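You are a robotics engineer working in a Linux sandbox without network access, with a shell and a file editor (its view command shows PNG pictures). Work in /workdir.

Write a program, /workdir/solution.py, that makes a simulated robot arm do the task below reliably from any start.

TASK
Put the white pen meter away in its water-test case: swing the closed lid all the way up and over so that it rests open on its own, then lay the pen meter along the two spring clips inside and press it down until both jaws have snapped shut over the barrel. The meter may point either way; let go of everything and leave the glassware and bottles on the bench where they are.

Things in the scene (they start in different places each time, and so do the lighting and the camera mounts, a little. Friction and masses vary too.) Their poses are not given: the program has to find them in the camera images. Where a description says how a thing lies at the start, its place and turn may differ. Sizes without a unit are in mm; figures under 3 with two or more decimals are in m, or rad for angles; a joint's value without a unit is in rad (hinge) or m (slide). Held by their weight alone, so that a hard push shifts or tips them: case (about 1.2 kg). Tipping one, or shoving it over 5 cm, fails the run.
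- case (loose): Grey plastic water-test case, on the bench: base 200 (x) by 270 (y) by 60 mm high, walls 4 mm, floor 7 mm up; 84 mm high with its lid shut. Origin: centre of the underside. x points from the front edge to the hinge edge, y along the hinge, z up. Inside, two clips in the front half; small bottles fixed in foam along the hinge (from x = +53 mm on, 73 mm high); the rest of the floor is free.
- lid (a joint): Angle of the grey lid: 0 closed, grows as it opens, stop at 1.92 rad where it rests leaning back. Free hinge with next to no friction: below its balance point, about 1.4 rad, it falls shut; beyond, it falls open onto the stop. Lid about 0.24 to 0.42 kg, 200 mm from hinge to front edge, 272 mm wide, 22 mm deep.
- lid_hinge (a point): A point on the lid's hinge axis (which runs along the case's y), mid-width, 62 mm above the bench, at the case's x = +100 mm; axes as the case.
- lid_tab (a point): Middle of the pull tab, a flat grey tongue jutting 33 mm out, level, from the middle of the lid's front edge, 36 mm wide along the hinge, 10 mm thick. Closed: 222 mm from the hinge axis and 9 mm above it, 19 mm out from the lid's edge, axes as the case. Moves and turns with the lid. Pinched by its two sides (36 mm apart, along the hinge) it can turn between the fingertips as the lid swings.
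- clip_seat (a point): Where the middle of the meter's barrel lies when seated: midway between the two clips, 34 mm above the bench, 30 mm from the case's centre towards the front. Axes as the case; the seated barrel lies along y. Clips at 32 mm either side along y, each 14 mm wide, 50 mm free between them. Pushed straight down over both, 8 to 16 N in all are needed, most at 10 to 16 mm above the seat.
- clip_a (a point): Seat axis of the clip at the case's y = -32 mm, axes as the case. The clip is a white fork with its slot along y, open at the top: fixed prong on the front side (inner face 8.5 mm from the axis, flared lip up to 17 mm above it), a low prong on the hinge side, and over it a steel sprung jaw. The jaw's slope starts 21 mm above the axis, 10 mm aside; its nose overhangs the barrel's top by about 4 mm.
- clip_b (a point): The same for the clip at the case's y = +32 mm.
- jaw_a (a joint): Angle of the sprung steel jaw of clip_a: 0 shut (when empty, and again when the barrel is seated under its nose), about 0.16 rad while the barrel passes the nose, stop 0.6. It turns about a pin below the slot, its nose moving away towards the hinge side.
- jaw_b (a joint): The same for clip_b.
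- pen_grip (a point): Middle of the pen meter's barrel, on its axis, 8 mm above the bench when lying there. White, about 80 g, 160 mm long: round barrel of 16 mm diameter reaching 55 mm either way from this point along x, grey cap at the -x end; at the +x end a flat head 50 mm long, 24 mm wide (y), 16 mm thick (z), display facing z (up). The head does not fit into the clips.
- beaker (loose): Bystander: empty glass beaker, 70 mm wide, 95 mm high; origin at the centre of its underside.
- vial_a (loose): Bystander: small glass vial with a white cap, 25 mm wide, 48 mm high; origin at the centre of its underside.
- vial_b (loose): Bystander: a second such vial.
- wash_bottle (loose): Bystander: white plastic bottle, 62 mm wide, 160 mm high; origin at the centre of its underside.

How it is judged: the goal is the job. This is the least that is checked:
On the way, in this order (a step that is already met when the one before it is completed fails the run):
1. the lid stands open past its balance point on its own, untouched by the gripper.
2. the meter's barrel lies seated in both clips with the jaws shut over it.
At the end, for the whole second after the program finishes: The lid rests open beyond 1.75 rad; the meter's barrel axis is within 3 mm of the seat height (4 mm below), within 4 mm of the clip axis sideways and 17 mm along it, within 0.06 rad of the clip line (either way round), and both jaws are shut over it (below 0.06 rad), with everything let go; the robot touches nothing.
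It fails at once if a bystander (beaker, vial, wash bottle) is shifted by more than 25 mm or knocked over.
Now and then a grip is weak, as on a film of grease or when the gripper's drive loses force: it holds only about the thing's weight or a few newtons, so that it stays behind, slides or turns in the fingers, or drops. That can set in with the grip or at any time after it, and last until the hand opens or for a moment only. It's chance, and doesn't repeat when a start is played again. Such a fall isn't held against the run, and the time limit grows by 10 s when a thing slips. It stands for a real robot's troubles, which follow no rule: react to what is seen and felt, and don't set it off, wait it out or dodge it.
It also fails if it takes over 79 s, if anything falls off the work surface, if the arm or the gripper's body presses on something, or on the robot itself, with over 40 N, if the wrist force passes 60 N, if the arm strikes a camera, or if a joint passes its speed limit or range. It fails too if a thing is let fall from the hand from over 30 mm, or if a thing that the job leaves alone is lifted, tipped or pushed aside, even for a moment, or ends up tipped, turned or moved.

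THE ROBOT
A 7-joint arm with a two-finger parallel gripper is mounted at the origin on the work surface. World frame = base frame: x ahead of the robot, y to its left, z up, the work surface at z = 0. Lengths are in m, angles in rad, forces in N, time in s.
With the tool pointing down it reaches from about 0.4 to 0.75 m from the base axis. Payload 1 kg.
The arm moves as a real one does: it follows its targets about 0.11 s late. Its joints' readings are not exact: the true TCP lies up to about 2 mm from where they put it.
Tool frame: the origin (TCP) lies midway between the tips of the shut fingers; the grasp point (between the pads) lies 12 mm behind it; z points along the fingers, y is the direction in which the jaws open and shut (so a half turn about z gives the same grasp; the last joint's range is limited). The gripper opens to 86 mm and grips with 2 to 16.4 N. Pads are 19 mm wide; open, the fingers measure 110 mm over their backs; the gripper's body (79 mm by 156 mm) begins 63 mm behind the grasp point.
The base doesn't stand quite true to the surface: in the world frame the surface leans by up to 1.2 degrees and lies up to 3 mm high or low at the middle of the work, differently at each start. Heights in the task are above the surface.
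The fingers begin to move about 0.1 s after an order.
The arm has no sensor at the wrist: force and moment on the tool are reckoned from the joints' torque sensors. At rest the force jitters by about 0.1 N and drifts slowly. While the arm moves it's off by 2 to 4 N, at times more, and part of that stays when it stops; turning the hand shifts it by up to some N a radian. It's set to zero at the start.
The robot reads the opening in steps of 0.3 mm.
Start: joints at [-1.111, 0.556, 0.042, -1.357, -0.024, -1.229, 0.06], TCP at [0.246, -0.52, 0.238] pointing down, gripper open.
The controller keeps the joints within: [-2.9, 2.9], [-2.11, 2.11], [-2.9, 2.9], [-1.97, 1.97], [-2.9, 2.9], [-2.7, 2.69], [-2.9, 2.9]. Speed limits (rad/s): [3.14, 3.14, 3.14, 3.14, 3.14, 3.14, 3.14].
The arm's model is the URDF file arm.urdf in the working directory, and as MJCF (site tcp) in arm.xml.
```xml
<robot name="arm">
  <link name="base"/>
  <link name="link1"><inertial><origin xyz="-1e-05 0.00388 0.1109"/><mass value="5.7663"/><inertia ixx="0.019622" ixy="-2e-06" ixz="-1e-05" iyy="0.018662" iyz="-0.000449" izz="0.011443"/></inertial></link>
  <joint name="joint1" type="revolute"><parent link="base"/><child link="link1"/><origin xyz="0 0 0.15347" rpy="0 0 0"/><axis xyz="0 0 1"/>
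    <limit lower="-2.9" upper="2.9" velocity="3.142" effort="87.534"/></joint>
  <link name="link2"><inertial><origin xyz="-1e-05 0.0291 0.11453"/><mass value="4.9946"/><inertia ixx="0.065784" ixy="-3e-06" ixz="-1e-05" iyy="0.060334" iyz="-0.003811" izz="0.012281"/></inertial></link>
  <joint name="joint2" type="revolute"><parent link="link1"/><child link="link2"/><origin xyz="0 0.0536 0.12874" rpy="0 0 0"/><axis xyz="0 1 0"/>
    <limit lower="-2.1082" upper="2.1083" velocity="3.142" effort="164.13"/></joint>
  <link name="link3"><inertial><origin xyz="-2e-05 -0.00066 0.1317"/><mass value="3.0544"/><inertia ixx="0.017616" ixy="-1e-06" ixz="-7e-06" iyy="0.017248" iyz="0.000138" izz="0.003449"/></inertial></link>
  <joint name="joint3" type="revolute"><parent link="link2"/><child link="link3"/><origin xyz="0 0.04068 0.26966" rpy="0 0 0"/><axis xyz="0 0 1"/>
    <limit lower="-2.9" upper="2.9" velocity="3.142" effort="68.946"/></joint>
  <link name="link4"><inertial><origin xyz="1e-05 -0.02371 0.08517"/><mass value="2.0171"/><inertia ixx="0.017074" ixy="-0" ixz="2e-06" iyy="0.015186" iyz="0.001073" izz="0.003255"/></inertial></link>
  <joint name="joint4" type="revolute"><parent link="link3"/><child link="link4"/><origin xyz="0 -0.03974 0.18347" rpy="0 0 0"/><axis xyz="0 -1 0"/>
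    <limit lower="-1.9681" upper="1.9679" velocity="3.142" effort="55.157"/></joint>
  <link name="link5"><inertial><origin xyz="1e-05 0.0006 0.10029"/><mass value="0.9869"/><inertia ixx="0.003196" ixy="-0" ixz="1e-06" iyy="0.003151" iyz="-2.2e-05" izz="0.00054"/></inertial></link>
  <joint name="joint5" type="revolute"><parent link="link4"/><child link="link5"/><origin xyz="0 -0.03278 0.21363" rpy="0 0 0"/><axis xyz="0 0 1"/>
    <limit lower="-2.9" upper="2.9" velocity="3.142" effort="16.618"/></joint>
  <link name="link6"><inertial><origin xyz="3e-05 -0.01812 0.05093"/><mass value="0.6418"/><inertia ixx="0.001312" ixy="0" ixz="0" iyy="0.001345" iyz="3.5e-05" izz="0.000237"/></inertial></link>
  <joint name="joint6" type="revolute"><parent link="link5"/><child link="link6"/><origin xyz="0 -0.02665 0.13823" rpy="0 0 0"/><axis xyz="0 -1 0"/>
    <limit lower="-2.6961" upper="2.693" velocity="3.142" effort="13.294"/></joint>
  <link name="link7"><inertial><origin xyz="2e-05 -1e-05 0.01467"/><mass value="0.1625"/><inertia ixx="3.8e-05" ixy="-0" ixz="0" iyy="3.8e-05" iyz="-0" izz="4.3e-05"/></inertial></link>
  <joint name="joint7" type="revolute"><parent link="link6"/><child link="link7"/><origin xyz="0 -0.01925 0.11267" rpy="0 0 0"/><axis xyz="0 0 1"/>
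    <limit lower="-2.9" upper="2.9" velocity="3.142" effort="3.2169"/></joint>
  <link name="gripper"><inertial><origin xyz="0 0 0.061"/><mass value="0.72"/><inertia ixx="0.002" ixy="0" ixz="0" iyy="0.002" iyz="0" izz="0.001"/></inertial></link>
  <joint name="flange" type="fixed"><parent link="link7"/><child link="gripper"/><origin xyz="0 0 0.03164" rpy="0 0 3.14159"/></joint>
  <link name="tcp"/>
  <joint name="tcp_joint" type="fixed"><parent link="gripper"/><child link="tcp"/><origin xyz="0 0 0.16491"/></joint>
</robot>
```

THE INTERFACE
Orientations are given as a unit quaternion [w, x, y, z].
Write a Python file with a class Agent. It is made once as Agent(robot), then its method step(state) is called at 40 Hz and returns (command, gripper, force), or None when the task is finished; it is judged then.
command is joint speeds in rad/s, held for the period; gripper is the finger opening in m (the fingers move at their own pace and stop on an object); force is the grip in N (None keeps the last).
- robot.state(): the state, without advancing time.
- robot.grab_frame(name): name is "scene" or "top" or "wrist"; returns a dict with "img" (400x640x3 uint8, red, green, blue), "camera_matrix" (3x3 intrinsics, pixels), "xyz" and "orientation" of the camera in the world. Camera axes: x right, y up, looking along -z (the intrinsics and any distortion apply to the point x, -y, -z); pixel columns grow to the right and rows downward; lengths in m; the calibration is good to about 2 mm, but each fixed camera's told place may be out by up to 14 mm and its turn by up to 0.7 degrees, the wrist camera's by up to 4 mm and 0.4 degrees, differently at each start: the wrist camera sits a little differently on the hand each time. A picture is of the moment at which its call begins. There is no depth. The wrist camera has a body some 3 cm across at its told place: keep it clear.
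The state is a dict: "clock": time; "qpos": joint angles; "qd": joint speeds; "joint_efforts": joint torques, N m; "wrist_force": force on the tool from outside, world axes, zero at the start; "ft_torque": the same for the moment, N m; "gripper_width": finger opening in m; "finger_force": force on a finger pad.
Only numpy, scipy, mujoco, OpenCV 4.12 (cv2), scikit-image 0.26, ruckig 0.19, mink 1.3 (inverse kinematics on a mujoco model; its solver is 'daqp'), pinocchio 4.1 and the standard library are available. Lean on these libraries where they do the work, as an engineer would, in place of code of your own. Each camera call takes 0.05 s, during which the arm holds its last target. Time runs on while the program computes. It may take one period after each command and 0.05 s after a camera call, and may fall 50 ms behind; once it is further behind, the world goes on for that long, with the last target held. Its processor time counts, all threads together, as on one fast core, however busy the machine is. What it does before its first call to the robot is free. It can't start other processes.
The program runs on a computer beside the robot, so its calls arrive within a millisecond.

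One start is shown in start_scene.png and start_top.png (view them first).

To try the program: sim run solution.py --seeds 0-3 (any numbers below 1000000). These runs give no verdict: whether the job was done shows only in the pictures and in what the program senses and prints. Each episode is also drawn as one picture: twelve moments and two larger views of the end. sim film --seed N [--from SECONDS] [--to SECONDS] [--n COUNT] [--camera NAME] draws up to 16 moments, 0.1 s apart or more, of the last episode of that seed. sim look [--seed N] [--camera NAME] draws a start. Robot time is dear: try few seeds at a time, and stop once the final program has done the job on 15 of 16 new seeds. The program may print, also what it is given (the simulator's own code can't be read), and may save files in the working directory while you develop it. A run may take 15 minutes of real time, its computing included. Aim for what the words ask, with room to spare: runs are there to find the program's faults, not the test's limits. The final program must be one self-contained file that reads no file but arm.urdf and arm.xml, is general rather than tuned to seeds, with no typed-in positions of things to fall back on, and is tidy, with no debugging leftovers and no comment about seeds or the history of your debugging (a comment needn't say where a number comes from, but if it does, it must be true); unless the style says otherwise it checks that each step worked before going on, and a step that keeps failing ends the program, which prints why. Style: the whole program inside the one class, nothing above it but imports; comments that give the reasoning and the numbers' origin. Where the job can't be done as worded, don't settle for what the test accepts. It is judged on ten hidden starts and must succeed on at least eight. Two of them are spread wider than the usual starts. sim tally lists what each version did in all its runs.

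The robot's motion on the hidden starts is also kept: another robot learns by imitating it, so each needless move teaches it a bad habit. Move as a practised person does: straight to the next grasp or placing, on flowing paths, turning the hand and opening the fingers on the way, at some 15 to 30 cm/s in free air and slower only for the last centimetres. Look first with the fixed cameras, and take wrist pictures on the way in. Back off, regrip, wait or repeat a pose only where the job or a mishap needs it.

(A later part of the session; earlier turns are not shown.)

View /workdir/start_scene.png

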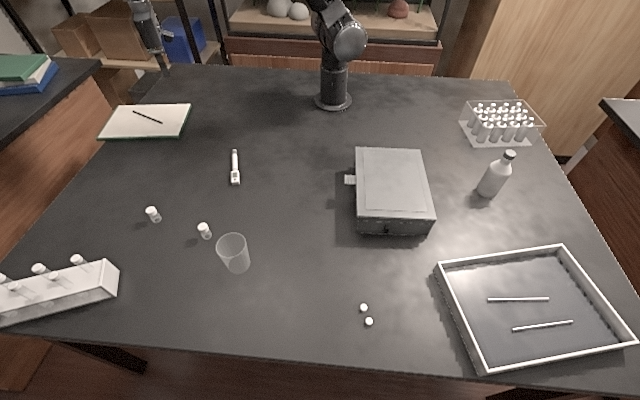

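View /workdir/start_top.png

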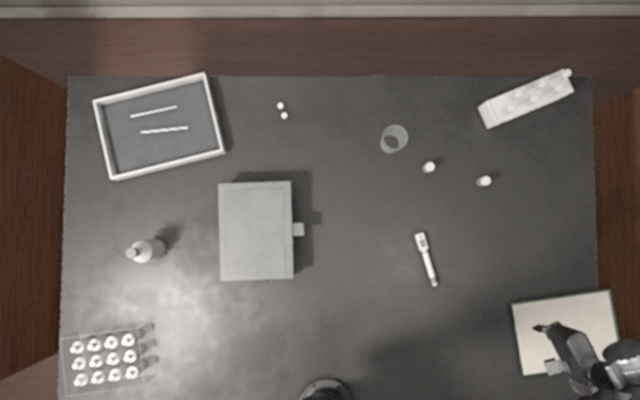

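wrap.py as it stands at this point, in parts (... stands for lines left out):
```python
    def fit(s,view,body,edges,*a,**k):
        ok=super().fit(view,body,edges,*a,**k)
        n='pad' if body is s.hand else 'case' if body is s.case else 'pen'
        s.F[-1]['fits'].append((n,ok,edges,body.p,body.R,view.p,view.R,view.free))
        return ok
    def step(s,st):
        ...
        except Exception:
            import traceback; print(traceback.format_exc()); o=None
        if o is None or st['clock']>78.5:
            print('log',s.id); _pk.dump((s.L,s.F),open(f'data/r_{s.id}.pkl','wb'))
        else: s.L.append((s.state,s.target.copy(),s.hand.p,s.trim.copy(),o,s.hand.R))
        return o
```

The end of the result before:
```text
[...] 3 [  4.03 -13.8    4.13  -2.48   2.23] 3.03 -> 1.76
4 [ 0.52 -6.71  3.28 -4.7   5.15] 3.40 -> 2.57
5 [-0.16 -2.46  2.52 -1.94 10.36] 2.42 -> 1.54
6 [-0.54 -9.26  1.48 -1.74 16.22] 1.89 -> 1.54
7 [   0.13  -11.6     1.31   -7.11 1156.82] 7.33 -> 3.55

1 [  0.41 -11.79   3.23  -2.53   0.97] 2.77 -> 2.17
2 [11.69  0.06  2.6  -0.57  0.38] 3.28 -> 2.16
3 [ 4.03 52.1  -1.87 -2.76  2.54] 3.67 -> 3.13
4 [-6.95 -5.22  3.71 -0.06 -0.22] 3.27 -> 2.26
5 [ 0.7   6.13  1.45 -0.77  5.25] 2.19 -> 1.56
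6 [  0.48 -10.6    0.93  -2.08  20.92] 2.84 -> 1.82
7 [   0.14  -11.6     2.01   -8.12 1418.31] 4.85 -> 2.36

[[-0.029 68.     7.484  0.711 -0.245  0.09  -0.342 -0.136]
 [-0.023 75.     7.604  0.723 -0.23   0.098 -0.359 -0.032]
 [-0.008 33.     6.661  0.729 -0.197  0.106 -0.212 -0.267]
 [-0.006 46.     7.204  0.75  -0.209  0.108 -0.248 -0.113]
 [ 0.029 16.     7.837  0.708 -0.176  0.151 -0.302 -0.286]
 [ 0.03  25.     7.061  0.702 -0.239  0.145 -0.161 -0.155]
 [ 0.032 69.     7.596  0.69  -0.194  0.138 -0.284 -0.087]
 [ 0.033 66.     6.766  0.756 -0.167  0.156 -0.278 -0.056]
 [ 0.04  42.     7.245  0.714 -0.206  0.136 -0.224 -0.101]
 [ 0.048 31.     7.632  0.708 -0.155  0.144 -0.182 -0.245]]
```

```bash
cd /workdir; cp solution.py v1.py; cat > solution.py <<'E'
from collections import Counter, deque
from itertools import product
from types import SimpleNamespace

import cv2
import mink
import mujoco
import numpy as np
import ruckig
from scipy.interpolate import BSpline, interp1d
from scipy.spatial.transform import Rotation


class Agent:
    """Opens the water-test case by its tab and snaps the pen meter into the clips.

    The fixed cameras place things to a centimetre or two. On the way in, the wrist camera fits their
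    edges to about a millimetre, and its own place on the hand from the finger pads it sees.
    The job is a generator that yields once per control period. A "body" has a position p and a
    rotation R; a "pose" of the hand is [x, y, z, yaw, pitch, roll], upright at zero pitch and roll.
    """

    class GiveUp(Exception):
        """A step keeps failing."""

    # From the task description.
    DT = 0.025
    FULL_GRIP = 16.4
    PAD_DEPTH = 0.012
    HINGE = np.array([0.100, 0.0, 0.062])
    SEAT = np.array([-0.030, 0.0, 0.034])
    TAB_WIDTH = 0.036
    RADIUS = 0.008
    BEAKER_RADIUS, BEAKER_HEIGHT = 0.035, 0.095

    # Rounded from a fit to logged free moves: the joints trail their targets by a delay, and by a
    # further angle that goes into overcoming friction.
    LAG = 0.10
    FRICTION = np.array([0.002, 0.003, 0.0025, 0.003, 0.0015, 0.001, 0.001])

    BITE = 0.005  # the fingertips reach this far past the barrel's axis, so stay 3 mm off the bench
    BALANCE = 0.012  # the grip is this far towards the heavy head, and still fits between the clips
    HOVER = 0.028  # over the seat: the barrel's underside is about level with the top of the jaws
    LID_ANGLE = 1.885  # 8 mm short of the stop, as pushing on the stop would tip the case
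    UP = np.array([0.0, 0.0, 1.0])

    def __init__(self, robot):
        self.robot = robot
        cv2.setNumThreads(1)
        model = mujoco.MjModel.from_xml_path("arm.xml")
        self.planned = mink.Configuration(model)
        self.measured = mink.Configuration(model)
        self.hand_task = mink.FrameTask("tcp", "site", 1.0, 0.2)
        # A weak pull keeps the elbow up, yet lets it swivel aside to reach close to the base.
        self.elbow_task = mink.PostureTask(model, [0, 0, 0.005, 0, 0, 0, 0])
        self.elbow_task.set_target(np.zeros(7))
        self.limits = [mink.ConfigurationLimit(model, gain=0.2, min_distance_from_limits=0.04),
                       mink.VelocityLimit(model, {f"joint{i}": 2.2 for i in range(1, 8)})]
        self.period = self.DT
        self.history = deque(maxlen=16)
        self.trim = np.zeros(7)
        self.touching = False
        self.opening, self.grip = 0.086, self.FULL_GRIP

        # One Kalman filter holds the wrist camera's mount (in the hand's frame), the case and the pen.
        # Each has six rows: shifts along its own axes, then turns about them.
        self.mount, self.case, self.pen = (
            SimpleNamespace(p=np.zeros(3), R=np.eye(3), rows=slice(i, i + 6), fixes=0) for i in (0, 6, 12))
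        self.cov = np.eye(18)
        self.guesses = np.random.default_rng(0).uniform(-1, 1, (3000, 6))
        self.guesses[0] = 0

        self.lid_open = False
        self.setbacks = Counter()
        self.job = self.run()

    def step(self, state):
        self.sense(state)
        try:
            next(self.job)
        except StopIteration:
            return None
        except self.GiveUp as reason:
            print("Giving up:", reason)
            return None
        return self.joint_speeds(), self.opening, self.grip

    # ------------------------------------------------------------------ the job

    def run(self):
        self.sent = self.state["qpos"].copy()
        self.planned.update(self.sent)
        self.history.extend((self.state["clock"] - age, self.sent) for age in (1, 0))
        self.target = self.pose_of(self.hand.p, self.hand.R)
        self.survey()
        while not self.pen_seated():
            if not self.lid_open:
                yield from self.open_lid()
            elif not self.pen.fixes and self.setbacks:
                yield from self.search_pen()
            elif self.pen_on_clips():
                yield from self.push_home()
            elif (yield from self.pick_pen()):
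                yield from self.clip_pen()
        print("Done: the lid is open and the meter is seated in both clips.")

    def setback(self, what):
        """Notes a failed step; the fourth failure of the same kind ends the program."""
        self.setbacks[what] += 1
        if self.setbacks[what] >= 4:
            raise self.GiveUp(f"{what}, four times")
        print(f"At {self.state['clock']:.1f} s {what}.")

    def survey(self):
        views = self.view("top"), self.view("scene")
        lid_score, self.case.p, self.case.R = self.scan(views[:1], self.lid_score, 0.084)[0]
        pen_score, self.pen.p, self.pen.R = self.scan(views, self.pen_score, 0.012)[0]
        # In plain view a lid scores about 4.7, and a pen about 14 in each camera.
        if lid_score < 3 or pen_score < 12:
            raise self.GiveUp("the fixed cameras do not show both the case and the meter")
        self.beaker = self.find_beaker(views)
        self.case.p[2], self.pen.p[2] = 0.0, self.RADIUS
        # The spreads follow the stated errors of the cameras and of the bench's height and lean.
        self.forget(self.case, [0.015, 0.015, 0.005, 0.015, 0.015, 0.03])
        self.forget(self.pen, [0.015, 0.015, 0.006, 0.015, 0.015, 0.06])
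        self.forget(self.mount, [0.003] * 3 + [0.007] * 3)
        self.track(self.look(), self.pen, self.pen_edges)

    # ------------------------------------------------------------------ the lid

    def open_lid(self):
        def watch():
            view = self.look()
            self.track(view, self.case, self.lid_edges)
            self.track(view, self.pen, self.pen_edges)

        # The tab carries about 2 N. A moderate pinch lets it turn without dragging the case.
        self.opening, self.grip = self.TAB_WIDTH + 0.024, 12.0
        way, lean = min(product((1, -1), (0.0, 0.3, 0.6)), key=lambda choice: self.swing_cost(*choice))
        tab = self.tab_poses(way)[0]
        path = self.curve(self.target, self.above(tab, min(0.16, 0.04 + self.distance(tab))), self.above(tab, 0.03))
        if not (yield from self.follow([*path, tab], goal=lambda: self.tab_poses(way)[0], watch=watch,
                                       abort=lambda: not self.case.fixes and self.distance(tab) < 0.04)):
            self.setback("the hand could not close in on the tab")
            return (yield from self.review_lid(way))

        yield from self.close_fingers()
        self.touching = True
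        swung = yield from self.follow(self.tab_poses(way, lean, 40), speed=0.20, creep=0.01,
                                       abort=lambda: not self.holds(self.TAB_WIDTH))
        yield from self.open_fingers(self.TAB_WIDTH + 0.012)
        self.forget(self.case, [0.003, 0.003, 0.001, 0.004, 0.004, 0.015])
        self.lid_open = swung
        if not swung:
            self.setback("the tab was lost")
            # Let go below 1 rad (250 mm up) the lid surely falls shut; higher up it may fall either way.
            if self.hand.p[2] > 0.25 - self.PAD_DEPTH:
                yield from self.review_lid(way)

    def tab_poses(self, way, lean=0.0, count=1):
        """Poses along the tab's arc. The pinch is 2 mm out from its middle, to clear the lid's edge."""
        poses = []
        for share in np.linspace(0, 1, count):
            tab = self.HINGE + self.turn("y", share * self.LID_ANGLE) @ [-0.224, 0, 0.009]
            R = self.case.R @ self.turn("y", np.pi - share * lean) * [way, way, 1]
            poses.append(self.pose_of(self.place(self.case, tab) + self.PAD_DEPTH * R[:, 2], R))
        return np.array(poses)

    def swing_cost(self, way, lean):
        """Prefers the camera in front of the lid and a slight lean, unless the arm cannot follow."""
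        arc = self.tab_poses(way, lean, 6)
        # From the arm's model: wrist 309 mm behind the TCP, shoulder 282 mm up, 805 mm apart at most.
        wrists = arc[:, :3] - 0.309 * self.rotation_of(arc)[:, :, 2]
        stretch = np.linalg.norm(wrists - 0.282 * self.UP, axis=1).max()
        last_joint = np.abs(np.arctan2(wrists[:, 1], wrists[:, 0]) - arc[:, 3]).max()
        return 100 * max(stretch - 0.76, 0) + 10 * (last_joint > 2.65) + abs(lean - 0.3) - way

    def review_lid(self, way):
        """Looks down from above the lid's sweep to see whether the case is open."""
        lookout = self.above(self.tab_poses(way)[0], 0.24)
        yield from self.follow(self.curve(self.target, self.above(self.target, 0.06), lookout))
        self.lid_open = self.track(self.look(), self.case, self.inside_edges)

    # ------------------------------------------------------------------ picking up the pen

    def pick_pen(self):
        def watch():
            view = self.look()
            self.track(view, self.pen, self.pen_edges)
            self.track(view, self.case, self.inside_edges)

        def turning(way):
            yaw = self.grasp_pose(way)[3]
            return np.hypot(yaw - self.target[3], yaw - self.seat_pose()[3])

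        way = min((1, -1), key=turning)
        # The least lean that leaves 20 mm around the gripper's body, or else the roomiest. Beyond
        # 0.32 rad its low side would come down to the vials' height.
        lean = max((0, 0.15, -0.15, 0.25, -0.25, 0.32, -0.32),
                   key=lambda angle: min(self.clearance(self.grasp_pose(way, angle)), 0.02))
        grasp = self.grasp_pose(way, lean)
        corners = [self.target, self.above(grasp, min(0.20, 0.02 + self.distance(grasp))), self.above(grasp, 0.04)]
        if self.local(self.case, self.target[:3])[0] > self.HINGE[0]:
            # Still astride the tab: slide off it before turning.
            corners.insert(1, self.target + np.r_[0.015 * self.UP - 0.10 * self.case.R[:, 0], 0, 0, 0])
        in_case = np.all(np.abs(self.local(self.case, self.pen.p)[:2]) < [0.135, 0.170])

        def goal():
            if self.distance(grasp) < 0.2:
                self.opening = 0.028 if lean or in_case else 0.040
            return self.grasp_pose(way, lean)

        arrived = yield from self.follow(
            [*self.curve(*corners), grasp], creep=0.07 if in_case else 0.02, goal=goal, watch=watch,
            abort=lambda: not (self.pen.fixes and self.case.fixes) and self.distance(grasp) < 0.05)
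        if arrived:
            self.grip, self.touching = self.FULL_GRIP, True
            yield from self.close_fingers()
            self.touching = False
            if self.holds(2 * self.RADIUS):
                return True
        yield from self.open_fingers(0.030)
        if self.case.fixes:
            self.lose_pen("the fingers missed the barrel")
        else:
            self.setback("the clips were not seen on the way past")
            yield from self.review_lid(1)
        return False

    def grasp_pose(self, way, lean=0.0):
        """The barrel is round, so the hand may lean about it, biting less to spare the low fingertip."""
        R = self.level(way * self.pen.R[:, 0]) @ self.turn("x", np.pi + lean)
        bite = min(self.BITE, self.RADIUS - 0.016 * abs(lean))
        return self.pose_of(self.place(self.pen, [self.BALANCE, 0, 0]) + bite * R[:, 2], R)

    def clearance(self, pose):
        """Room between the gripper's body and the rims of the case and the beaker; below 0 they overlap."""
        corners = [(x, y, 0.06) for x, y in ((0.1, 0.135), (-0.1, 0.135), (-0.1, -0.135), (0.1, -0.135))]
        rims = [self.place(self.case, np.linspace(corners[i - 1], corners[i], 20)) for i in range(4)]
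        if self.beaker is not None:
            rims.append(self.beaker + self.turn("z", np.linspace(0, 2 * np.pi, 24))[:, 0] * self.BEAKER_RADIUS)
        x, y, z = ((np.vstack(rims) - pose[:3]) @ self.rotation_of(pose)).T
        # Heights are known better than places, so room under the body counts double.
        return np.max([np.abs(x) - 0.040, np.abs(y) - 0.078, 2 * (z + 0.075)], axis=0).min()

    def lose_pen(self, what):
        self.setback(what)
        self.pen.fixes = 0

    def search_pen(self):
        """Finds a pen that got away: right below the hand, else from higher up, else by the fixed cameras."""
        for height in (0.09, 0.20):
            yield from self.follow([self.target, self.above(self.target, max(height - self.target[2], 0.01))])
            self.opening = max(self.opening, 0.040)
            if self.spot_pen(self.look()):
                return
            self.opening = 0.086
        self.setback("the meter was not found near the hand")
        sightings = [self.scan([self.view(name)], self.pen_score, 0.012)[0] for name in ("top", "scene")]
        place = max(sightings, key=lambda sighting: sighting[0])[1]
        # A fresh angle each time, with the camera (79 mm beside the fingers) over the sighting.
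        R = self.turn("z", np.arctan2(place[1], place[0]) + (-1) ** sum(self.setbacks.values())) * [1, -1, -1]
        spot = place[:2] - 0.05 * R[:2, 0]
        spot *= np.clip(np.linalg.norm(spot), 0.40, 0.72) / np.linalg.norm(spot)
        yield from self.follow(self.arch(self.pose_of(np.r_[spot, 0.32], R), 0.32))
        self.spot_pen(self.look())

    # ------------------------------------------------------------------ into the clips

    def clip_pen(self):
        def watch():
            view = self.look()
            self.track_held_pen(view)
            self.track(view, self.case, self.inside_edges)

        def hover():
            return self.above(self.placing_pose(), self.HOVER)

        picked = self.target
        # Closing has centred the barrel between the pads and lined it up with them.
        along = self.pen.R[:, 0] @ self.hand.R * [1, 0, 1]
        self.held = SimpleNamespace(p=self.local(self.hand, self.pen.p) * [1, 0, 1], misses=0,
                                    R=self.level(along) * [1, -1, -1])
        # At 160 mm the pen passes well over the beaker.
        carried = yield from self.follow(self.arch(hover(), 0.16), creep=0.012, run_on=True, goal=hover, watch=watch,
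                                         abort=lambda: not self.holds(2 * self.RADIUS) or self.held.misses > 1)
        if carried:
            yield from self.press(self.placing_pose())
            self.pen.p, self.pen.R = self.place(self.hand, self.held.p), self.hand.R @ self.held.R
            yield from self.open_fingers(0.040)
            yield from self.rise_and_check()
            return
        if self.holds(2 * self.RADIUS):
            yield from self.lay_back(picked)
        yield from self.open_fingers(0.036)
        self.lose_pen("the meter slipped in the fingers")

    def seat_pose(self):
        """TCP on the middle of the seat, jaws across it, the camera on the side away from the robot."""
        seat = self.place(self.case, self.SEAT)
        way = np.sign(self.case.R[:, 1] @ seat)
        return self.pose_of(seat, self.case.R[:, [1, 0, 2]] * [way, way, -1])

    def placing_pose(self):
        """Seats the held pen. The fingers stay within 9 mm of the middle, 6 mm clear of the clips."""
        seat = self.seat_pose()
        way = np.sign(self.held.R[0, 0])
        pen_R = self.rotation_of(seat) * [way, -way, -1]
        tcp = self.local(self.held, np.zeros(3))
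        tcp[0] = np.clip(tcp[0], -0.009, 0.009)
        return self.pose_of(seat[:3] + pen_R @ tcp, pen_R @ self.held.R.T)

    def press(self, seated):
        """Pushes down to the seated pose, then eases off so that the hand does not jump on letting go."""
        zero = np.mean(self.lift_forces)
        while self.target[2] > seated[2] - 0.008:
            left, force = self.hand.p[2] - seated[2], self.state["wrist_force"][2] - zero
            # The jaws need 16 N at most, and none in the last millimetres: resistance there is the seat.
            if left < 0.001 or force > (4 if left < 0.004 else 22):
                break
            self.touching = left < 0.020
            height = self.target[2] - self.DT * (0.035 if self.target[2] > seated[2] + 0.003 else 0.015)
            self.target = self.target + 0.2 * (seated - self.target)
            self.target[2] = height
            yield
        # The arm was measured to give about 1 mm to 4.5 N, so 1 mm of preload is harmless.
        self.target[2] = max(self.target[2], self.hand.p[2] - 0.001)
        for _ in range(4):
            if self.state["wrist_force"][2] - zero > 4:
                yield

    def rise_and_check(self):
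        """Withdraws, testing whether the wrist pictures match a pen that lies in the seat."""
        def watch():
            view = self.look()
            self.fit(view, self.pen, self.pen_edges)
            self.mask_pen(view)
            self.fit(view, self.case, self.inside_edges)

        along = self.local(self.case, self.pen.p)[1]
        self.pen.p = self.place(self.case, self.SEAT + [0, along, 0])
        self.pen.R = self.level(self.case.R[:, 1] * np.sign(self.case.R[:, 1] @ self.pen.R[:, 0]))
        self.forget(self.pen, [0.002, 0.001, 0.0015, 0.01, 0.015, 0.01])
        yield from self.follow([self.target, self.above(self.target, 0.075)], speed=0.2, watch=watch)
        watch()
        if not self.pen_seated():
            self.spot_pen(self.look())
        if not self.pen_seated():
            self.setback("the meter did not snap into both clips")

    def pen_error(self):
        """The pen's offset from the seat and its direction, both in the case's axes."""
        return np.abs(self.local(self.case, self.pen.p) - self.SEAT), np.abs(self.pen.R[:, 0] @ self.case.R)

    def pen_seated(self):
        """The task's own tolerances. A barrel that rests on a jaw lies 10 mm or more too high there."""
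        offset, axis = self.pen_error()
        return self.pen.fixes and np.all(offset < [0.004, 0.017, 0.003]) and np.hypot(axis[0], axis[2]) < 0.06

    def pen_on_clips(self):
        """Whether the barrel lies in the mouths of both clips, needing only a push."""
        offset, axis = self.pen_error()
        return np.all(offset < [0.007, 0.013, 0.026]) and axis[0] < 0.12 and axis[2] < 0.35

    def push_home(self):
        """Presses on top of the barrel with the shut fingertips, which takes no friction."""
        def hover():
            return self.above(self.seat_pose(), self.RADIUS + self.HOVER)

        self.opening = 0.0
        path = self.curve(self.target, self.above(hover(), 0.02), hover())
        if (yield from self.follow(path, speed=0.15, creep=0.012, run_on=True, goal=hover)):
            yield from self.press(self.above(hover(), -self.HOVER))
        self.touching = False
        yield from self.follow([self.target, self.above(self.target, 0.008)], run_on=True)
        self.opening = 0.040
        yield from self.rise_and_check()

    def lay_back(self, picked):
        """Lays a pen that has turned in the fingers back where it came from.

        It hangs by its head, up to 93 mm below the grip. The head is set down first, and the hand
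        then comes down on an arc about it, with a grip light enough for the barrel to pivot.
        """
        def dropped():
            return self.state["gripper_width"] < self.RADIUS

        head = self.rotation_of(picked)[:, 0] * np.sign(self.held.R[0, 0])
        arc = [picked + np.r_[0.08 * (1 - np.cos(angle)) * head + 0.10 * np.sin(angle) * self.UP, 0, 0, 0]
               for angle in np.linspace(np.pi / 2, 0.03, 20)]
        yield from self.follow(self.arch(arc[0], 0.20), abort=dropped)
        self.grip = 5.0
        yield from self.follow(arc, speed=0.12, abort=dropped)

    # ------------------------------------------------------------------ motion

    def sense(self, state):
        self.state = state
        self.measured.update(state["qpos"])
        site = self.measured.data.site("tcp")
        self.hand = SimpleNamespace(p=site.xpos.copy(), R=site.xmat.reshape(3, 3).copy())

    def joint_speeds(self):
        """Inverse kinematics to the target, plus a slow trim that removes the joints' tracking error."""
        R = mink.SO3.from_matrix(self.rotation_of(self.target))
        self.hand_task.set_target(mink.SE3.from_rotation_and_translation(R, self.target[:3]))
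        speeds = mink.solve_ik(self.planned, [self.hand_task, self.elbow_task], self.period, "daqp",
                               damping=2e-4, limits=self.limits)
        self.planned.integrate_inplace(speeds, self.period)
        now = self.state["clock"]
        self.history.extend([(now + 1e-4, self.history[-1][1]), (now + self.DT, self.planned.q)])
        if not self.touching:  # in contact, trimming would only build up force
            error = interp1d(*zip(*self.history), axis=0)(now - self.LAG) - self.state["qpos"]
            self.trim = np.clip(self.trim + 4.0 * self.DT * error, -0.03, 0.03)
        wanted = self.planned.q + self.trim + self.FRICTION * np.tanh(speeds / 0.05)
        command = np.clip((wanted - self.sent) / self.DT, -2.8, 2.8)
        self.sent = self.sent + command * self.DT
        self.period = self.DT
        return command

    def follow(self, path, speed=0.27, creep=0.02, run_on=False, goal=None, watch=None, abort=None):
        """Moves along a list of poses. Returns False if abort() or a bump cut the move short.

        watch() takes a picture every 0.25 s, and the path's end is eased over to the latest goal().
        """
        at, duration = self.timed(np.array(path), speed, creep if goal or self.touching else 0, run_on)
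        time, tick = 0.0, 0
        shift = eased = self.target - path[0]
        self.lift_forces = deque([self.state["wrist_force"][2]], maxlen=12)
        while time < duration + 0.6:
            # 12 N is three times the force reading's usual error on the move.
            if (abort and abort()) or self.state["wrist_force"][2] > self.lift_forces[0] + 12:
                return False
            self.lift_forces.append(self.state["wrist_force"][2])
            tick += 1
            if watch and time < duration - 0.15 and tick % 8 in (7, 0):
                # A picture stalls the target for two periods: a double step on either side evens that out.
                self.period = 2 * self.DT
                if tick % 8 == 0:
                    watch()
            time += self.period
            eased = eased + ((goal() - path[-1] if goal else 0) - eased) * self.period / 0.1
            shift = shift + (eased - shift) * self.period / 0.1
            self.target = at(time) + shift
            yield
            if time > duration and (run_on or not goal or np.linalg.norm(self.hand.p - goal()[:3]) < 0.002):
                break
        return True

    @staticmethod
    def timed(path, speed, creep, run_on):
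        """Jerk-limited timing, at 5 cm/s over the last `creep` metres. Returns pose(time) and the duration."""
        # Turns count as travel, which keeps the hand's yaw below 2 rad/s.
        legs = np.linalg.norm(np.diff(path, axis=0) * [1, 1, 1, 0.15, 0.25, 0.25], axis=1) + 1e-9
        pose = interp1d(np.r_[0, np.cumsum(legs)], path, axis=0, fill_value="extrapolate")
        length, last = legs.sum(), 0.04 * run_on
        stages = [(max(length - creep, length / 2), speed, 0.05), (length, 0.05, last)] if creep else [(length, speed, last)]
        move = ruckig.InputParameter(1)
        move.max_acceleration, move.max_jerk = [0.8], [5.0]
        times, places = [0.0], [0.0]
        for end, top, leaving in stages:
            move.target_position, move.max_velocity, move.target_velocity = [end], [top], [leaving]
            stage = ruckig.Trajectory(1)
            ruckig.Ruckig(1).calculate(move, stage)
            moments = np.linspace(0, stage.duration, 100)[1:]
            times += list(times[-1] + moments)
            places += [stage.at_time(moment)[0][0] for moment in moments]
            move.current_position, move.current_velocity = [end], [leaving]
        return lambda time: pose(np.interp(time, times, places)), times[-1]

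    @staticmethod
    def curve(*corners):
        """A smooth path from the first pose to the last that cuts the corners between."""
        knots = np.r_[0, 0, np.linspace(0, 1, len(corners) - 1), 1, 1]
        return BSpline(knots, np.array(corners), 2)(np.linspace(0, 1, 120))

    def arch(self, end, height):
        """Straight up for a quarter of the climb, over at the given height, and likewise down."""
        rise, fall = (max(height - pose[2], 0) for pose in (self.target, end))
        return [self.target, *self.curve(self.above(self.target, rise / 4), self.above(self.target, rise),
                                         self.above(end, fall), self.above(end, fall / 4)), end]

    def close_fingers(self):
        self.opening = 0.0
        widths = []
        while len(widths) < 8 or widths[-3] - widths[-1] > 0.0004:
            yield
            widths.append(self.state["gripper_width"])

    def open_fingers(self, opening):
        """Waits only until the pads have come free; they open the rest on the way."""
        self.opening = opening
        free = min(opening - 0.002, self.state["gripper_width"] + 0.004)
        for _ in range(40):
            yield
            if self.state["gripper_width"] > free:
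                break
        self.touching = False

    def holds(self, width):
        return abs(self.state["gripper_width"] - width) < 0.004

    def distance(self, pose):
        return np.linalg.norm(self.target[:3] - pose[:3])

    # ------------------------------------------------------------------ geometry

    @staticmethod
    def pose_of(p, R):
        """The yaw is kept within half a turn of the bearing from the base, as is the last joint."""
        yaw, pitch, roll = Rotation.from_matrix(R * [1, -1, -1]).as_euler("ZYX")
        bearing = np.arctan2(p[1], p[0])
        return np.r_[p, bearing + (yaw - bearing + np.pi) % (2 * np.pi) - np.pi, pitch, roll]

    @staticmethod
    def rotation_of(pose):
        return Rotation.from_euler("ZYX", pose[..., 3:]).as_matrix() * [1, -1, -1]

    @staticmethod
    def turn(axis, angle):
        return Rotation.from_euler(axis, np.asarray(angle)[..., None]).as_matrix().squeeze()

    @classmethod
    def level(cls, along):
        """The rotation with x along the given direction, y level and z upward."""
        across = np.cross(cls.UP, along)
        R = np.column_stack([along, across, np.cross(along, across)])
        return R / np.linalg.norm(R, axis=0)

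    @staticmethod
    def above(pose, height):
        return pose + [0, 0, height, 0, 0, 0]

    @staticmethod
    def place(body, points):
        return body.p + np.asarray(points) @ body.R.T

    @staticmethod
    def local(body, points):
        return (points - body.p) @ body.R

    @staticmethod
    def nudge(body, twist):
        body.p = body.p + body.R @ twist[:3]
        body.R = body.R @ Rotation.from_rotvec(twist[3:]).as_matrix()

    @staticmethod
    def project(view, points):
        rays = (points - view.p) @ (view.R @ view.K.T)
        return rays[..., :2] / np.maximum(rays[..., 2:], 0.01)

    # ------------------------------------------------------------------ coarse search in plan views

    def view(self, name):
        self.sense(self.robot.state())
        frame = self.robot.grab_frame(name)
        R = Rotation.from_quat(frame["orientation"], scalar_first=True).as_matrix() * [1, -1, -1]
        grey = cv2.cvtColor(frame["img"], cv2.COLOR_RGB2GRAY).astype(np.float32)
        return SimpleNamespace(p=np.array(frame["xyz"]), R=R, K=frame["camera_matrix"], rgb=frame["img"], grey=grey)

    @staticmethod
    def plan(view, centre, R, size):
        """The picture redrawn on a level plane about `centre`, in 4 mm cells along the axes of R."""
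        axes = 0.004 * R[:, :2]
        H = view.K @ view.R.T @ np.c_[axes, centre - axes.sum(axis=1) * size / 2 - view.p]
        return cv2.warpPerspective(view.grey, H, (size, size), flags=cv2.INTER_LINEAR | cv2.WARP_INVERSE_MAP,
                                   borderMode=cv2.BORDER_REPLICATE)

    @staticmethod
    def beside(plan, x, y):
        """For each cell inside a margin of 40, the value x and y cells away from it."""
        return plan[40 + y:y - 40, 40 + x:x - 40]

    def scan(self, views, score, height, centre=(0.55, 0.0), size=330):
        """Distinct (score, position, rotation) of a shape, best first; by default over the arm's whole reach.

        The first view gives the place. Further views add their best score within 36 mm of it.
        """
        peaks = []
        for R in self.turn("z", np.radians(np.arange(0, 180, 4))):
            maps = [score(self.plan(view, np.r_[centre, height], R, size)) for view in views]
            for way, (first, *others) in zip((1, -1), zip(*maps)):
                _, peak, _, cell = cv2.minMaxLoc(sum((cv2.dilate(m, np.ones((19, 19))) for m in others), first))
                place = np.r_[centre, height] + 0.004 * R[:, :2] @ np.add(cell, 40 - size / 2)
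                peaks.append((peak, place, R * [way, way, 1]))
        distinct = []
        for peak, place, R in sorted(peaks, key=lambda found: -found[0])[:40]:
            if all(np.linalg.norm(place - p) > 0.02 or R[:, 0] @ Q[:, 0] < 0.9 for _, p, Q in distinct):
                distinct.append((peak, place, R))
        return distinct

    def lid_score(self, plan):
        """Edges round a plain rectangle of 50 by 68 cells, and round a tab on one long side or the other."""
        at = self.beside
        gx, gy = (np.clip(cv2.Sobel(plan, -1, *order, scale=1 / 64), -1, 1) for order in ((1, 0), (0, 1)))
        long, short, tip, flank = (np.sqrt(np.abs(cv2.blur(g, box)))
                                   for g, box in ((gx, (1, 61)), (gy, (45, 1)), (gx, (1, 7)), (gy, (5, 1))))
        clutter = cv2.blur(np.abs(gx) + np.abs(gy), (43, 61))
        lid = at(long, -25, 0) + at(long, 25, 0) + at(short, 0, -34) + at(short, 0, 34) - 2 * at(clutter, 0, 0)
        return [lid + (at(tip, -34 * w, 0) + at(flank, -30 * w, 4) + at(flank, -30 * w, -4)) / 3 for w in (1, -1)]

    def pen_score(self, plan):
        """An unbroken bright ridge that ends where the pen does and widens at the head, either way round."""
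        at = self.beside
        soft = cv2.blur(plan, (3, 3))
        ridge = np.sqrt(np.maximum(soft - np.maximum(np.roll(soft, 5, 0), np.roll(soft, -5, 0)), 0))
        scores = []
        for w in (1, -1):
            body = np.minimum.reduce([at(ridge, x * w, 0) for x in (-6, -2, 2, 6, 10, 24)])
            beyond = np.maximum(at(ridge, -18 * w, 0), at(ridge, 31 * w, 0))
            head = sum(at(plan, a * w, y) - at(plan, b * w, y) for a, b in ((20, -8), (23, -11)) for y in (-2, 2))
            scores.append(body - beyond + np.sqrt(np.maximum(head, 0)) / 4)
        return scores

    def stray_pen_score(self, plan):
        """A lenient score for a pen partly hidden or over white: each light-to-dark step counts on its own."""
        at = self.beside
        sides = [(x, 1, 3) for x in (-5, 0, 5, 9)] + [(x, 2, 5) for x in (15, 23)]
        steps = [((x, w * inner), (x, w * outer)) for x, inner, outer in sides for w in (1, -1)]
        steps += [((-6, 0), (-9, 0)), ((-13, 0), (-10, 0)), ((-13, 0), (-16, 0)), ((25, 0), (29, 0))]
        return [sum(np.sqrt(np.clip(at(plan, w * a, b) - at(plan, w * c, d), 0, 80)) for (a, b), (c, d) in steps)
                for w in (1, -1)]

    def find_beaker(self, views):
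        """The middle of the beaker's rim if it is within 170 mm of the pen, else None.

        Glare can hide glass from one camera, so both are asked. Each measures from where it sees the
        pen, which cancels most of its own error.
        """
        directions = self.turn("z", np.linspace(0, 2 * np.pi, 24, endpoint=False))[:, 0]
        offsets = np.array([(x, y, 0) for x, y in product(np.arange(-0.17, 0.17, 0.005), repeat=2)
                            if 0.05 ** 2 < x * x + y * y < 0.17 ** 2])
        best, beaker = 0.5, None
        for view in views:
            pen = self.scan([view], self.pen_score, 0.012, self.pen.p[:2], 104)[0][1]
            rims = np.r_[pen[:2], self.BEAKER_HEIGHT] + offsets[:, None]
            inner, outer = (self.sample(view.grey, self.project(view, rims + (self.BEAKER_RADIUS + d) * directions))
                            for d in (-0.003, 0.005))
            scores = np.abs(np.clip((inner - outer) / 8, -1, 1).mean(axis=1))
            if scores.max() > best:
                best, beaker = scores.max(), np.r_[self.pen.p[:2], self.BEAKER_HEIGHT] + offsets[scores.argmax()]
        return beaker

    # ------------------------------------------------------------------ edge models
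    # Each gives rows of [point, direction, signed, group] in the body's frame, for a camera at `eye`.
    # A signed edge is brighter to the left of its direction. Every group in view has to match.

    @staticmethod
    def lines(*segments, signed=1, mirrored=False):
        rows = []
        for start, end, count in segments:
            run = np.subtract(end, start)
            rows += [[*(start + run * (i + 0.5) / count), *(run / np.linalg.norm(run)), signed, signed * (run[0] == 0)]
                     for i in range(count)]
        rows = np.array(rows)
        return np.vstack([rows, rows * [1, -1, 1, -1, 1, -1, 1, 1]]) if mirrored else rows

    def pad_edges(self, _eye):
        """Outline of the pads and fingertips, as measured in calibrated wrist pictures."""
        y = self.state["gripper_width"] / 2 + 0.0003
        return self.lines(((0.007, y, 0), (-0.008, y, 0), 3),
                          ((-0.0093, y, -0.002), (-0.0093, y, -0.024), 4),
                          ((-0.0093, y, -0.0255), (-0.0093, y + 0.003, -0.0255), 1),
                          ((0.0095, y + 0.003, 0), (0.0095, y + 0.0065, 0), 1), signed=0, mirrored=True)

    def lid_edges(self, _eye):
        """Top faces of the shut lid and of its tab, from the task's figures."""
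        return self.lines(((0.100, 0, 0.084), (0.100, 0.134, 0.084), 5),
                          ((0.098, 0.136, 0.084), (-0.101, 0.136, 0.084), 12),
                          ((-0.103, 0.134, 0.084), (-0.103, 0.025, 0.084), 7),
                          ((-0.108, 0.018, 0.076), (-0.134, 0.018, 0.076), 3),
                          ((-0.136, 0.016, 0.076), (-0.136, 0, 0.076), 2), mirrored=True)

    def inside_edges(self, eye):
        """The white plate under the clips and the white card beside it, as measured in wrist pictures."""
        segments = []
        for x0, x1, y0, y1, z in ((-0.055, -0.005, -0.050, 0.050, 0.009), (-0.0945, -0.0605, -0.105, 0.005, 0.008)):
            corners = [(x0, y0, z), (x1, y0, z), (x1, y1, z), (x0, y1, z)]
            segments += [(corners[i - 1], corners[i], 4 if i % 2 else 8) for i in range(4)]
        edges = self.lines(*segments)
        # Leave out what the walls hide: the line of sight has to pass inside the rim.
        at_rim = edges[:, :3] + (eye - edges[:, :3]) * (0.06 - edges[:, 2:3]) / (eye[2] - edges[:, 2:3])
        return edges[np.all(np.abs(at_rim[:, :2]) < [0.092, 0.127], axis=1)]

    def pen_edges(self, eye):
        """The pen's outline, and its grey band and ring where wrist pictures showed them along the barrel."""
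        axis = np.array([1.0, 0, 0])
        near = np.r_[0, eye[1:]] / np.linalg.norm(eye[1:])
        side = np.cross(near, axis)
        flank = np.sign(side) * [0, 0.010, 0.006] + 0.002 * side
        tip = np.cross(eye + 0.047 * axis, side)
        along = [[*(x * axis + w * self.RADIUS * side), *(-w * axis), x > -0.029, 0]
                 for x in np.linspace(-0.042, 0.040, 10) for w in (1, -1)]
        along += [[*(x * axis + w * flank), *(-w * axis), 1, 0] for x in (0.065, 0.080, 0.095) for w in (1, -1)]
        across = [[*(x * axis + self.RADIUS * near), *(w * side), 1, group]
                  for x, w, group in ((-0.048, 1, 1), (-0.029, -1, 1), (0.045, 1, 2), (0.0475, -1, 2))]
        across += [[*(-0.047 * axis + self.RADIUS * tip / np.linalg.norm(tip)), *-side, 1, 1],
                   [*(0.105 * axis + 0.006 * near * np.sign(0.105 - eye[0])), *side, 1, 2]]
        return np.array(along + 2 * across)  # the few cross edges count twice

    # ------------------------------------------------------------------ wrist camera

    def look(self):
        """A wrist picture, its pose corrected by the pads and the fingers masked out."""
        view = self.view("wrist")
        view.grey = cv2.GaussianBlur(view.grey, (0, 0), 0.8)
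        view.free = np.pad(np.ones((384, 632), np.uint8), ((4, 12), (4, 4)))  # the palm shows at the bottom
        if not self.mount.fixes:
            self.find_pads(view)
        self.aim(view)
        y = self.state["gripper_width"] / 2
        if self.opening > 0.03 and abs(2 * y - self.opening) < 0.001:
            self.fit(view, self.hand, self.pad_edges)
        for w in (1, -1):
            self.mask(view, self.hand, (-0.012, 0.012), (w * (y - 0.001), w * (y + 0.012)), (0.001, -0.08))
            self.mask(view, self.hand, (-0.012, 0.013), (w * y, w * 0.12), (-0.072, -0.09))
        return view

    def aim(self, view):
        view.p, view.R = self.place(self.hand, self.mount.p), self.hand.R @ self.mount.R

    def outline(self, view, body, *box):
        pixels = self.project(view, self.place(body, list(product(*box))))
        return cv2.convexHull(np.rint(pixels).astype(np.int32))

    def mask(self, view, body, *box):
        cv2.fillConvexPoly(view.free, self.outline(view, body, *box), 0)

    def mask_pen(self, view):
        self.mask(view, self.pen, (-0.058, 0.055), (-0.011, 0.011), (-0.004, 0.004))
        self.mask(view, self.pen, (0.053, 0.108), (-0.014, 0.014), (-0.008, 0.008))

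    def find_pads(self, view):
        """Starts the mount from the told pose, shifted so that the pads fall on the orange in the picture."""
        self.mount.p, self.mount.R = self.local(self.hand, view.p), self.hand.R.T @ view.R
        rgb = view.rgb.astype(np.float32)
        orange = np.clip((rgb[..., 0] - rgb[..., 2]) / (rgb[..., 0] + 20), 0.1, 0.3)
        drawn = np.zeros_like(orange)
        y = self.state["gripper_width"] / 2
        for w in (1, -1):
            pad = self.outline(view, self.hand, (-0.009, 0.009), (w * y, w * (y + 0.003)), (0, -0.0255))
            cv2.fillConvexPoly(drawn, pad, 1)
        left, top, width, height = cv2.boundingRect(drawn.astype(np.uint8))
        template, window = (image[top - m:top + height + m, left - m:left + width + m]
                            for image, m in ((drawn, 6), (orange, 26)))
        shift = np.subtract(cv2.minMaxLoc(cv2.matchTemplate(window, template, cv2.TM_CCOEFF_NORMED))[3], 20)
        self.nudge(self.mount, np.r_[-shift * 0.15 / view.K[0, 0], 0, 0, 0, 0])  # the pads are 0.15 m away
        self.mount.fixes = 1

    def forget(self, body, spread):
        self.cov[body.rows, :] = self.cov[:, body.rows] = 0
        self.loosen(body, spread)
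        body.fixes = 0

    def loosen(self, body, spread):
        self.cov[body.rows, body.rows] += np.diag(np.square(spread))

    def track(self, view, body, model):
        """Updates a body at rest. Until its first fix it is sought within 30 mm and 0.08 rad."""
        # The arm's own error changes as it moves, so older pictures have to count for less.
        self.loosen(body, [0.0003] * 3 + [0.001] * 3)
        edges = model(self.local(body, view.p))
        if len(edges) < 20 or self.sample(view.free, self.trace(view, body, edges)[0]).sum() < 20:
            return False
        if body.fixes and self.fit(view, body, model):
            return True
        before = body.p, body.R, self.cov.copy()
        self.loosen(body, [0.003, 0.003, 0, 0, 0, 0.02])
        self.align(view, body, model, [0.03, 0.03, 0, 0, 0, 0.08])
        if self.fit(view, body, model, share=0.65):
            return True
        body.p, body.R, self.cov = before
        return False

    def track_held_pen(self, view):
        """Follows small creep of the pen in the fingers, and counts pictures in which it is not held well."""
        self.pen.p, self.pen.R = self.place(self.hand, self.held.p), self.hand.R @ self.held.R
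        self.forget(self.pen, [0.0015, 0.0002, 0.0004, 0.001, 0.01, 0.002])
        self.held.misses += 1
        if self.fit(view, self.pen, self.pen_edges):
            self.held.p = self.local(self.hand, self.pen.p) * [1, 0, 1]
            self.held.R = self.level(self.pen.R[:, 0] @ self.hand.R * [1, 0, 1]) * [1, -1, -1]
            if abs(self.held.p[0]) < 0.02 and abs(self.held.R[2, 0]) < 0.35:
                self.held.misses = 0
        self.mask_pen(view)

    def spot_pen(self, view):
        """Seeks the pen anywhere in a wrist picture: on the bench, on the clips or leaning on the case."""
        starts = [(self.pen.p, self.level(self.pen.R[:, 0] * [1, 1, 0]))]
        starts += [(self.place(self.case, self.SEAT + 0.012 * self.UP), self.level(w * self.case.R[:, 1]))
                   for w in (1, -1)]
        for height in (0.012, 0.040, 0.068):
            starts += [found[1:] for found in self.scan([view], self.stray_pen_score, height, self.hand.p[:2], 200)[:3]]
        matches = []
        for self.pen.p, self.pen.R in starts:
            score = self.align(view, self.pen, self.pen_edges, [0.015, 0.005, 0.018, 0, 0.5, 0.12])
            matches.append((score, self.pen.p, self.pen.R))
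        for _, self.pen.p, self.pen.R in sorted(matches, key=lambda match: -match[0])[:4]:
            self.align(view, self.pen, self.pen_edges, [0.004, 0.002, 0.008, 0, 0.2, 0.05])
            self.pen.R = self.level(self.pen.R[:, 0])
            self.forget(self.pen, [0.005, 0.005, 0.008, 0.01, 0.1, 0.05])
            if self.fit(view, self.pen, self.pen_edges, share=0.55, least=18):
                return True
        return False

    # ------------------------------------------------------------------ fitting edges

    @staticmethod
    def sample(image, pixels):
        grid = pixels.reshape(len(pixels), -1, 2).astype(np.float32)
        return cv2.remap(image, grid, None, cv2.INTER_LINEAR).reshape(pixels.shape[:-1] + image.shape[2:])

    def trace(self, view, body, edges):
        """Where the edge points fall in the picture, with unit vectors along them and to their left."""
        pixels = self.project(view, self.place(body, edges[:, :3]))
        along = self.project(view, self.place(body, edges[:, :3] + 1e-4 * edges[:, 3:6])) - pixels
        along /= np.linalg.norm(along, axis=1, keepdims=True) + 1e-12
        return pixels, along, along[:, ::-1] * [1, -1]

    def align(self, view, body, model, span):
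        """Moves a body to the best of many trial poses within ever smaller spans, and returns its contrast."""
        for count, scale, gap in ((3000, 1, 2.5), (600, 0.3, 2), (400, 0.1, 1.5)):
            eye = self.local(body, view.p)
            edges = model(eye)
            if not len(edges):
                return 0
            twists = self.guesses[:count] * span * scale
            twists[:, :2] += twists[:, 2:3] * eye[:2] / eye[2]  # heights are tried along the line of sight
            turned = edges[:, :3] @ Rotation.from_rotvec(-twists[:, 3:]).as_matrix()
            pixels = self.project(view, self.place(body, turned + twists[:, None, :3]))
            step = gap * self.trace(view, body, edges)[2]
            contrast = self.sample(view.grey, pixels + step) - self.sample(view.grey, pixels - step)
            contrast = np.where(edges[:, 6], contrast, np.abs(contrast))
            scores = (np.sqrt(np.maximum(contrast, 0)) * self.sample(view.free, pixels)).sum(axis=1)
            self.nudge(body, twists[scores.argmax()])
        return scores.max()

    def find_edges(self, view, body, edges, reach):
        """The strongest step within `reach` pixels across each edge point."""
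        pixels, along, normal = self.trace(view, body, edges)
        offsets = np.arange(-reach - 1, reach + 1.1, 0.25)
        strips = (pixels[:, None, None] + normal[:, None, None] * offsets[:, None, None]
                  + along[:, None, None] * np.arange(-2, 3)[:, None])
        # The pads can be as bright as the bench, so they are told by colour.
        profile = np.atleast_3d(self.sample(view.rgb if body is self.hand else view.grey, strips).mean(axis=2))
        contrast = profile[:, 8:] - profile[:, :-8]
        contrast = np.where(edges[:, 6, None, None], contrast, np.abs(contrast)).mean(axis=2)
        miss = offsets[4:-4][contrast.argmax(axis=1)]
        visible = self.sample(view.free, pixels) > 0
        found = visible & (contrast.max(axis=1) > 8) & (np.abs(miss) < reach)
        return pixels, normal, miss, found, visible

    def fit(self, view, body, model, share=0.45, least=8):
        """Iterated Kalman update from a body's edges; undone unless enough of those in view agree."""
        edges = model(self.local(body, view.p))
        if len(edges) < least:
            return False
        bodies = (self.mount, self.case, self.pen)
        before = [(b.p, b.R) for b in bodies]
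        prior, moved = np.linalg.inv(self.cov), np.zeros(18)
        noise, reaches = (1.5, (3, 3, 2, 2)) if body is self.hand else (0.7, (6, 4, 3, 2, 2))  # in pixels
        for reach in reaches:
            pixels, normal, miss, found, visible = self.find_edges(view, body, edges, reach)
            rays = self.local(view, self.place(body, edges[:, :3]))
            # Pixels across the edge per metre that the point moves, in the camera's axes.
            slope = np.c_[view.K[0, 0] * normal, -np.sum(normal * (pixels - view.K[:2, 2]), axis=1)] / rays[:, 2:]
            J = np.zeros((len(edges), 18))
            J[:, self.mount.rows] = -np.c_[slope, np.cross(rays, slope)]
            if body is not self.hand:
                slope = slope @ view.R.T @ body.R
                J[:, body.rows] = np.c_[slope, np.cross(edges[:, :3], slope)]
            weight = found / (1 + (3 * miss / reach) ** 2) / noise ** 2
            information = prior + J.T * weight @ J
            change = np.linalg.solve(information, J.T * weight @ miss - prior @ moved)
            moved += change
            for b in bodies:
                self.nudge(b, change[b.rows])
            self.aim(view)
        agree = found & (np.abs(miss) < 1.3)
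        groups = [visible & (edges[:, 7] == group) for group in range(3)]
        if agree.sum() < max(least, share * visible.sum()) or any(g.sum() > 3 and agree[g].mean() < 0.35 for g in groups):
            for b, (b.p, b.R) in zip(bodies, before):
                self.aim(view)
            return False
        self.cov = np.linalg.inv(information)
        if body is not self.hand:
            body.fixes += 1
        return True
E
python - <<'E'
s=open('solution.py').read()
s=s.replace('''            for b, (b.p, b.R) in zip(bodies, before):
                self.aim(view)
''','''            for b, pose in zip(bodies, before):
                b.p, b.R = pose
            self.aim(view)
''')
s=s.replace("elif not self.pen.fixes and self.setbacks:","elif self.pen_lost:").replace("        self.lid_open = False\n","        self.lid_open = self.pen_lost = False\n")
s=s.replace("        self.pen.fixes = 0\n\n    def search","        self.pen_lost, self.pen.fixes = True, 0\n\n    def search")
s=s.replace('''            if self.fit(view, self.pen, self.pen_edges, share=0.55, least=18):
                return True
        return False
''','''            self.pen_lost = not self.fit(view, self.pen, self.pen_edges, share=0.55, least=18)
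            if not self.pen_lost:
                return True
        return False
''')
open('solution.py','w').write(s)
s=open('wrap.py').read()
s=s.replace("(n,ok,edges,body.p,body.R,view.p,view.R,view.free)","(n,ok,edges(s.local(body,view.p)),body.p,body.R,view.p,view.R,view.free.copy())")
s=s.replace("print('log',s.id);","print('pen-seat',((s.local(s.case,s.pen.p)-s.SEAT)*1e3).round(1),s.pen_error()[1].round(3),'fixes',s.pen.fixes,'beaker',s.beaker);print('log',s.id);")
open('wrap.py','w').write(s)
s=open('an.py').read()
s=s.replace("seen,nr,found,vis=A.find_edges(v,b,e,2);u=A.trace(v,b,e)[0];good=found&(np.linalg.norm(seen-u,axis=1)<1.2)","if not len(e):continue\n        u,nr,miss,found,vis=A.find_edges(v,b,e,2);good=found&(abs(miss)<1.3)")
s=s.replace("{good.sum()}/{vis.sum()}\"","\"+','.join(f'{good[e[:,7]==g].sum()}/{vis[e[:,7]==g].sum()}' for g in np.unique(e[:,7]))")
s=s.replace("        for st,tg,p,tr,o,R in [l","        tt=[l[0]['clock']+.025 for l in L];TG=np.array([l[1] for l in L])\n        for st,tg,p,tr,o,R in [l").replace("(tg[:3]-p)*1e3","(np.array([np.interp(st['clock']-.1,tt,TG[:,i]) for i in range(3)])-p)*1e3").replace(",'trim',tr*1e3","")
open('an.py','w').write(s)
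E
for s in 14 15 33 46 68 75 19 60 24 25 36 57; do f=$(sim look --seed $s --camera scene | cut -d' ' -f2); mv $f L/scene_$s.png; done
cat > t12.py <<'E'
from an import *
import glob,re
src=open('solution.py').read().replace("            if scores.max() > best:\n","            print('%.2f'%scores.max(),offsets[scores.argmax()][:2]*1e3,end=' ; ')\n            if scores.max() > best:\n");exec(src)
A=Agent(None);D=pickle.load(open(sorted(glob.glob('data/g_*'))[1],'rb'))
for n in ('top','scene'):
  for fn in sorted(glob.glob(f'L/{n}_*')):
    f=D[n];v=NS(p=f['xyz'],R=Ro.from_quat(f['orientation'],scalar_first=True).as_matrix()*[1,-1,-1],K=f['camera_matrix'],grey=cv2.imread(fn,0).astype(np.float32))
    r=A.scan([v],A.pen_score,.012);A.pen.p=r[0][1];print(fn[2:-4],'%.1f/%.1f'%(r[0][0],r[1][0]),r[0][1][:2]*100 if n=='scene' else '',end=' ');A.find_beaker([v])
  print()
E
python t12.py
```

```text
top_10 13.8/10.9  0.42 [-140.    5.] ; top_11 15.9/11.6  0.52 [-135.   30.] ; top_12 15.0/10.8  0.48 [-65. -25.] ; top_13 14.4/10.1  0.64 [65. 90.] ; top_14 14.9/11.6  0.57 [60. 65.] ; top_15 13.4/11.4  0.41 [115. -85.] ; top_16 14.5/11.2  1.00 [ 95. 110.] ; top_17 14.6/10.9  0.58 [ -5. 165.] ; top_18 13.8/11.2  0.49 [ 60. -20.] ; top_19 11.7/10.5  0.54 [ 110. -110.] ; top_20 12.8/11.2  0.44 [ -30. -130.] ; top_21 15.1/11.1  0.60 [ -5. 150.] ; top_22 15.7/11.3  0.45 [165.  30.] ; top_23 14.7/10.2  0.67 [165. -20.] ; top_24 15.9/10.8  0.39 [-10. 100.] ; top_25 14.7/9.5  0.95 [135.  25.] ; top_26 14.4/10.2  0.42 [-70.  50.] ; top_27 14.9/11.5  0.99 [145.   0.] ; top_28 15.3/12.6  0.58 [-25.  70.] ; top_29 15.2/10.7  0.40 [145. -40.] ; top_30 13.3/10.3  0.49 [ 15. -55.] ; top_31 15.8/11.3  0.98 [95. 95.] ; top_32 14.6/10.5  0.42 [ 30. 145.] ; top_33 15.0/10.5  0.90 [105.  15.] ; top_34 14.8/11.8  0.51 [10. 95.] ; top_35 15.2/10.9  0.51 [-60.  75.] ; top_36 14.2/10.9  0.71 [-110.  110.] ; top_37 14.6/10.6  0.84 [-75. 115.] ; top_38 15.3/10.1  0.52 [150.  45.] ; top_39 13.3/9.4  0.54 [130.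  95.] ; top_4 14.6/11.2  0.47 [65. 70.] ; top_40 14.3/10.3  0.61 [ 50. 160.] ; top_41 14.6/9.6  0.48 [-75.   0.] ; top_42 15.0/9.2  0.96 [140.  45.] ; top_43 14.0/10.7  0.51 [-165.  -40.] ; top_44 15.3/11.1  0.48 [-60.  60.] ; top_45 15.6/12.0  0.44 [-15. 100.] ; top_46 15.7/10.2  0.96 [110.  25.] ; top_47 15.2/10.1  0.51 [110.  70.] ; top_48 15.0/11.4  0.63 [ 0. 85.] ; top_49 15.6/11.8  0.46 [-55.   0.] ; top_5 14.2/11.3  0.38 [ 30. -40.] ; top_50 13.9/11.8  0.59 [-155.   25.] ; top_51 14.4/10.5  0.42 [50. 75.] ; top_52 15.1/9.0  1.00 [ 45. 130.] ; top_53 14.1/10.1  1.00 [165.  10.] ; top_54 15.0/10.8  0.41 [ 70. -10.] ; top_55 15.0/11.3  0.43 [-65.  10.] ; top_56 15.3/10.8  0.57 [-165.    0.] ; top_57 15.3/11.3  0.73 [ 65. 115.] ; top_58 15.1/10.4  0.38 [155. -15.] ; top_59 16.3/11.7  0.49 [45. 35.] ; top_6 14.5/10.4  0.47 [-30.  95.] ; top_60 10.9/9.4  0.73 [-140.   30.] ; top_61 15.1/13.1  0.62 [-85.  40.] ; top_62 13.6/11.1  0.55 [-40.  70.] ; top_63 15.3/11.4  0.47 [90. 55.] ; top_64 15.1/12.0  0.75 [ 15. 145.] ; top_65 15.4/10.4  0.39 [-45.  65.] ; top_66 14.6/11.2  0.95 [150.  35.] ; top_67 14.9/10.4  1.00 [155.  10.] ; top_68 14.4/11.9  0.98 [75. 45.] ; top_69 14.5/9.7  0.93 [125.  25.] ; top_7 15.0/11.6  0.47 [-55. -25.] ; top_70 12.0/9.6  0.65 [-155.    0.] ; top_71 13.6/9.7  0.35 [ 115. -100.] ; top_72 14.4/10.7  0.60 [ -5. 150.] ; top_73 15.1/10.2  0.46 [-120.  -10.] ; top_74 15.0/10.6  0.67 [105. 115.] ; top_75 15.3/10.1  0.96 [100. -30.] ; top_8 14.7/9.5  0.50 [140. -45.] ; top_9 14.8/11.0  0.41 [60. 65.] ; 
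scene_14 16.5/11.5 [ 63.7 -19.8] 0.83 [115. -40.] ; scene_15 17.1/13.2 [ 49.  -29.5] 0.41 [115.  35.] ; scene_19 15.9/12.1 [ 43.5 -35.7] 0.63 [-115.   65.] ; scene_24 17.0/11.8 [ 53.1 -37.2] 0.51 [ 75. 125.] ; scene_25 13.6/12.6 [85.8 34.6] 0.48 [130.  10.] ; scene_33 16.6/12.3 [ 59.5 -17.9] 0.60 [105.  20.] ; scene_36 11.6/11.1 [87.  35.9] 0.52 [135. -70.] ; scene_46 16.2/10.0 [ 58.2 -22.1] 0.64 [ 75. 100.] ; scene_57 16.4/12.6 [ 42.4 -18.6] 0.48 [60. 75.] ; scene_60 15.5/12.0 [ 49.3 -33. ] 0.56 [115. -10.] ; scene_68 12.6/12.6 [ 62.8 -26.5] 0.54 [80. 40.] ; scene_75 15.7/11.2 [ 64.2 -19.1] 0.88 [110. -30.] ;
```

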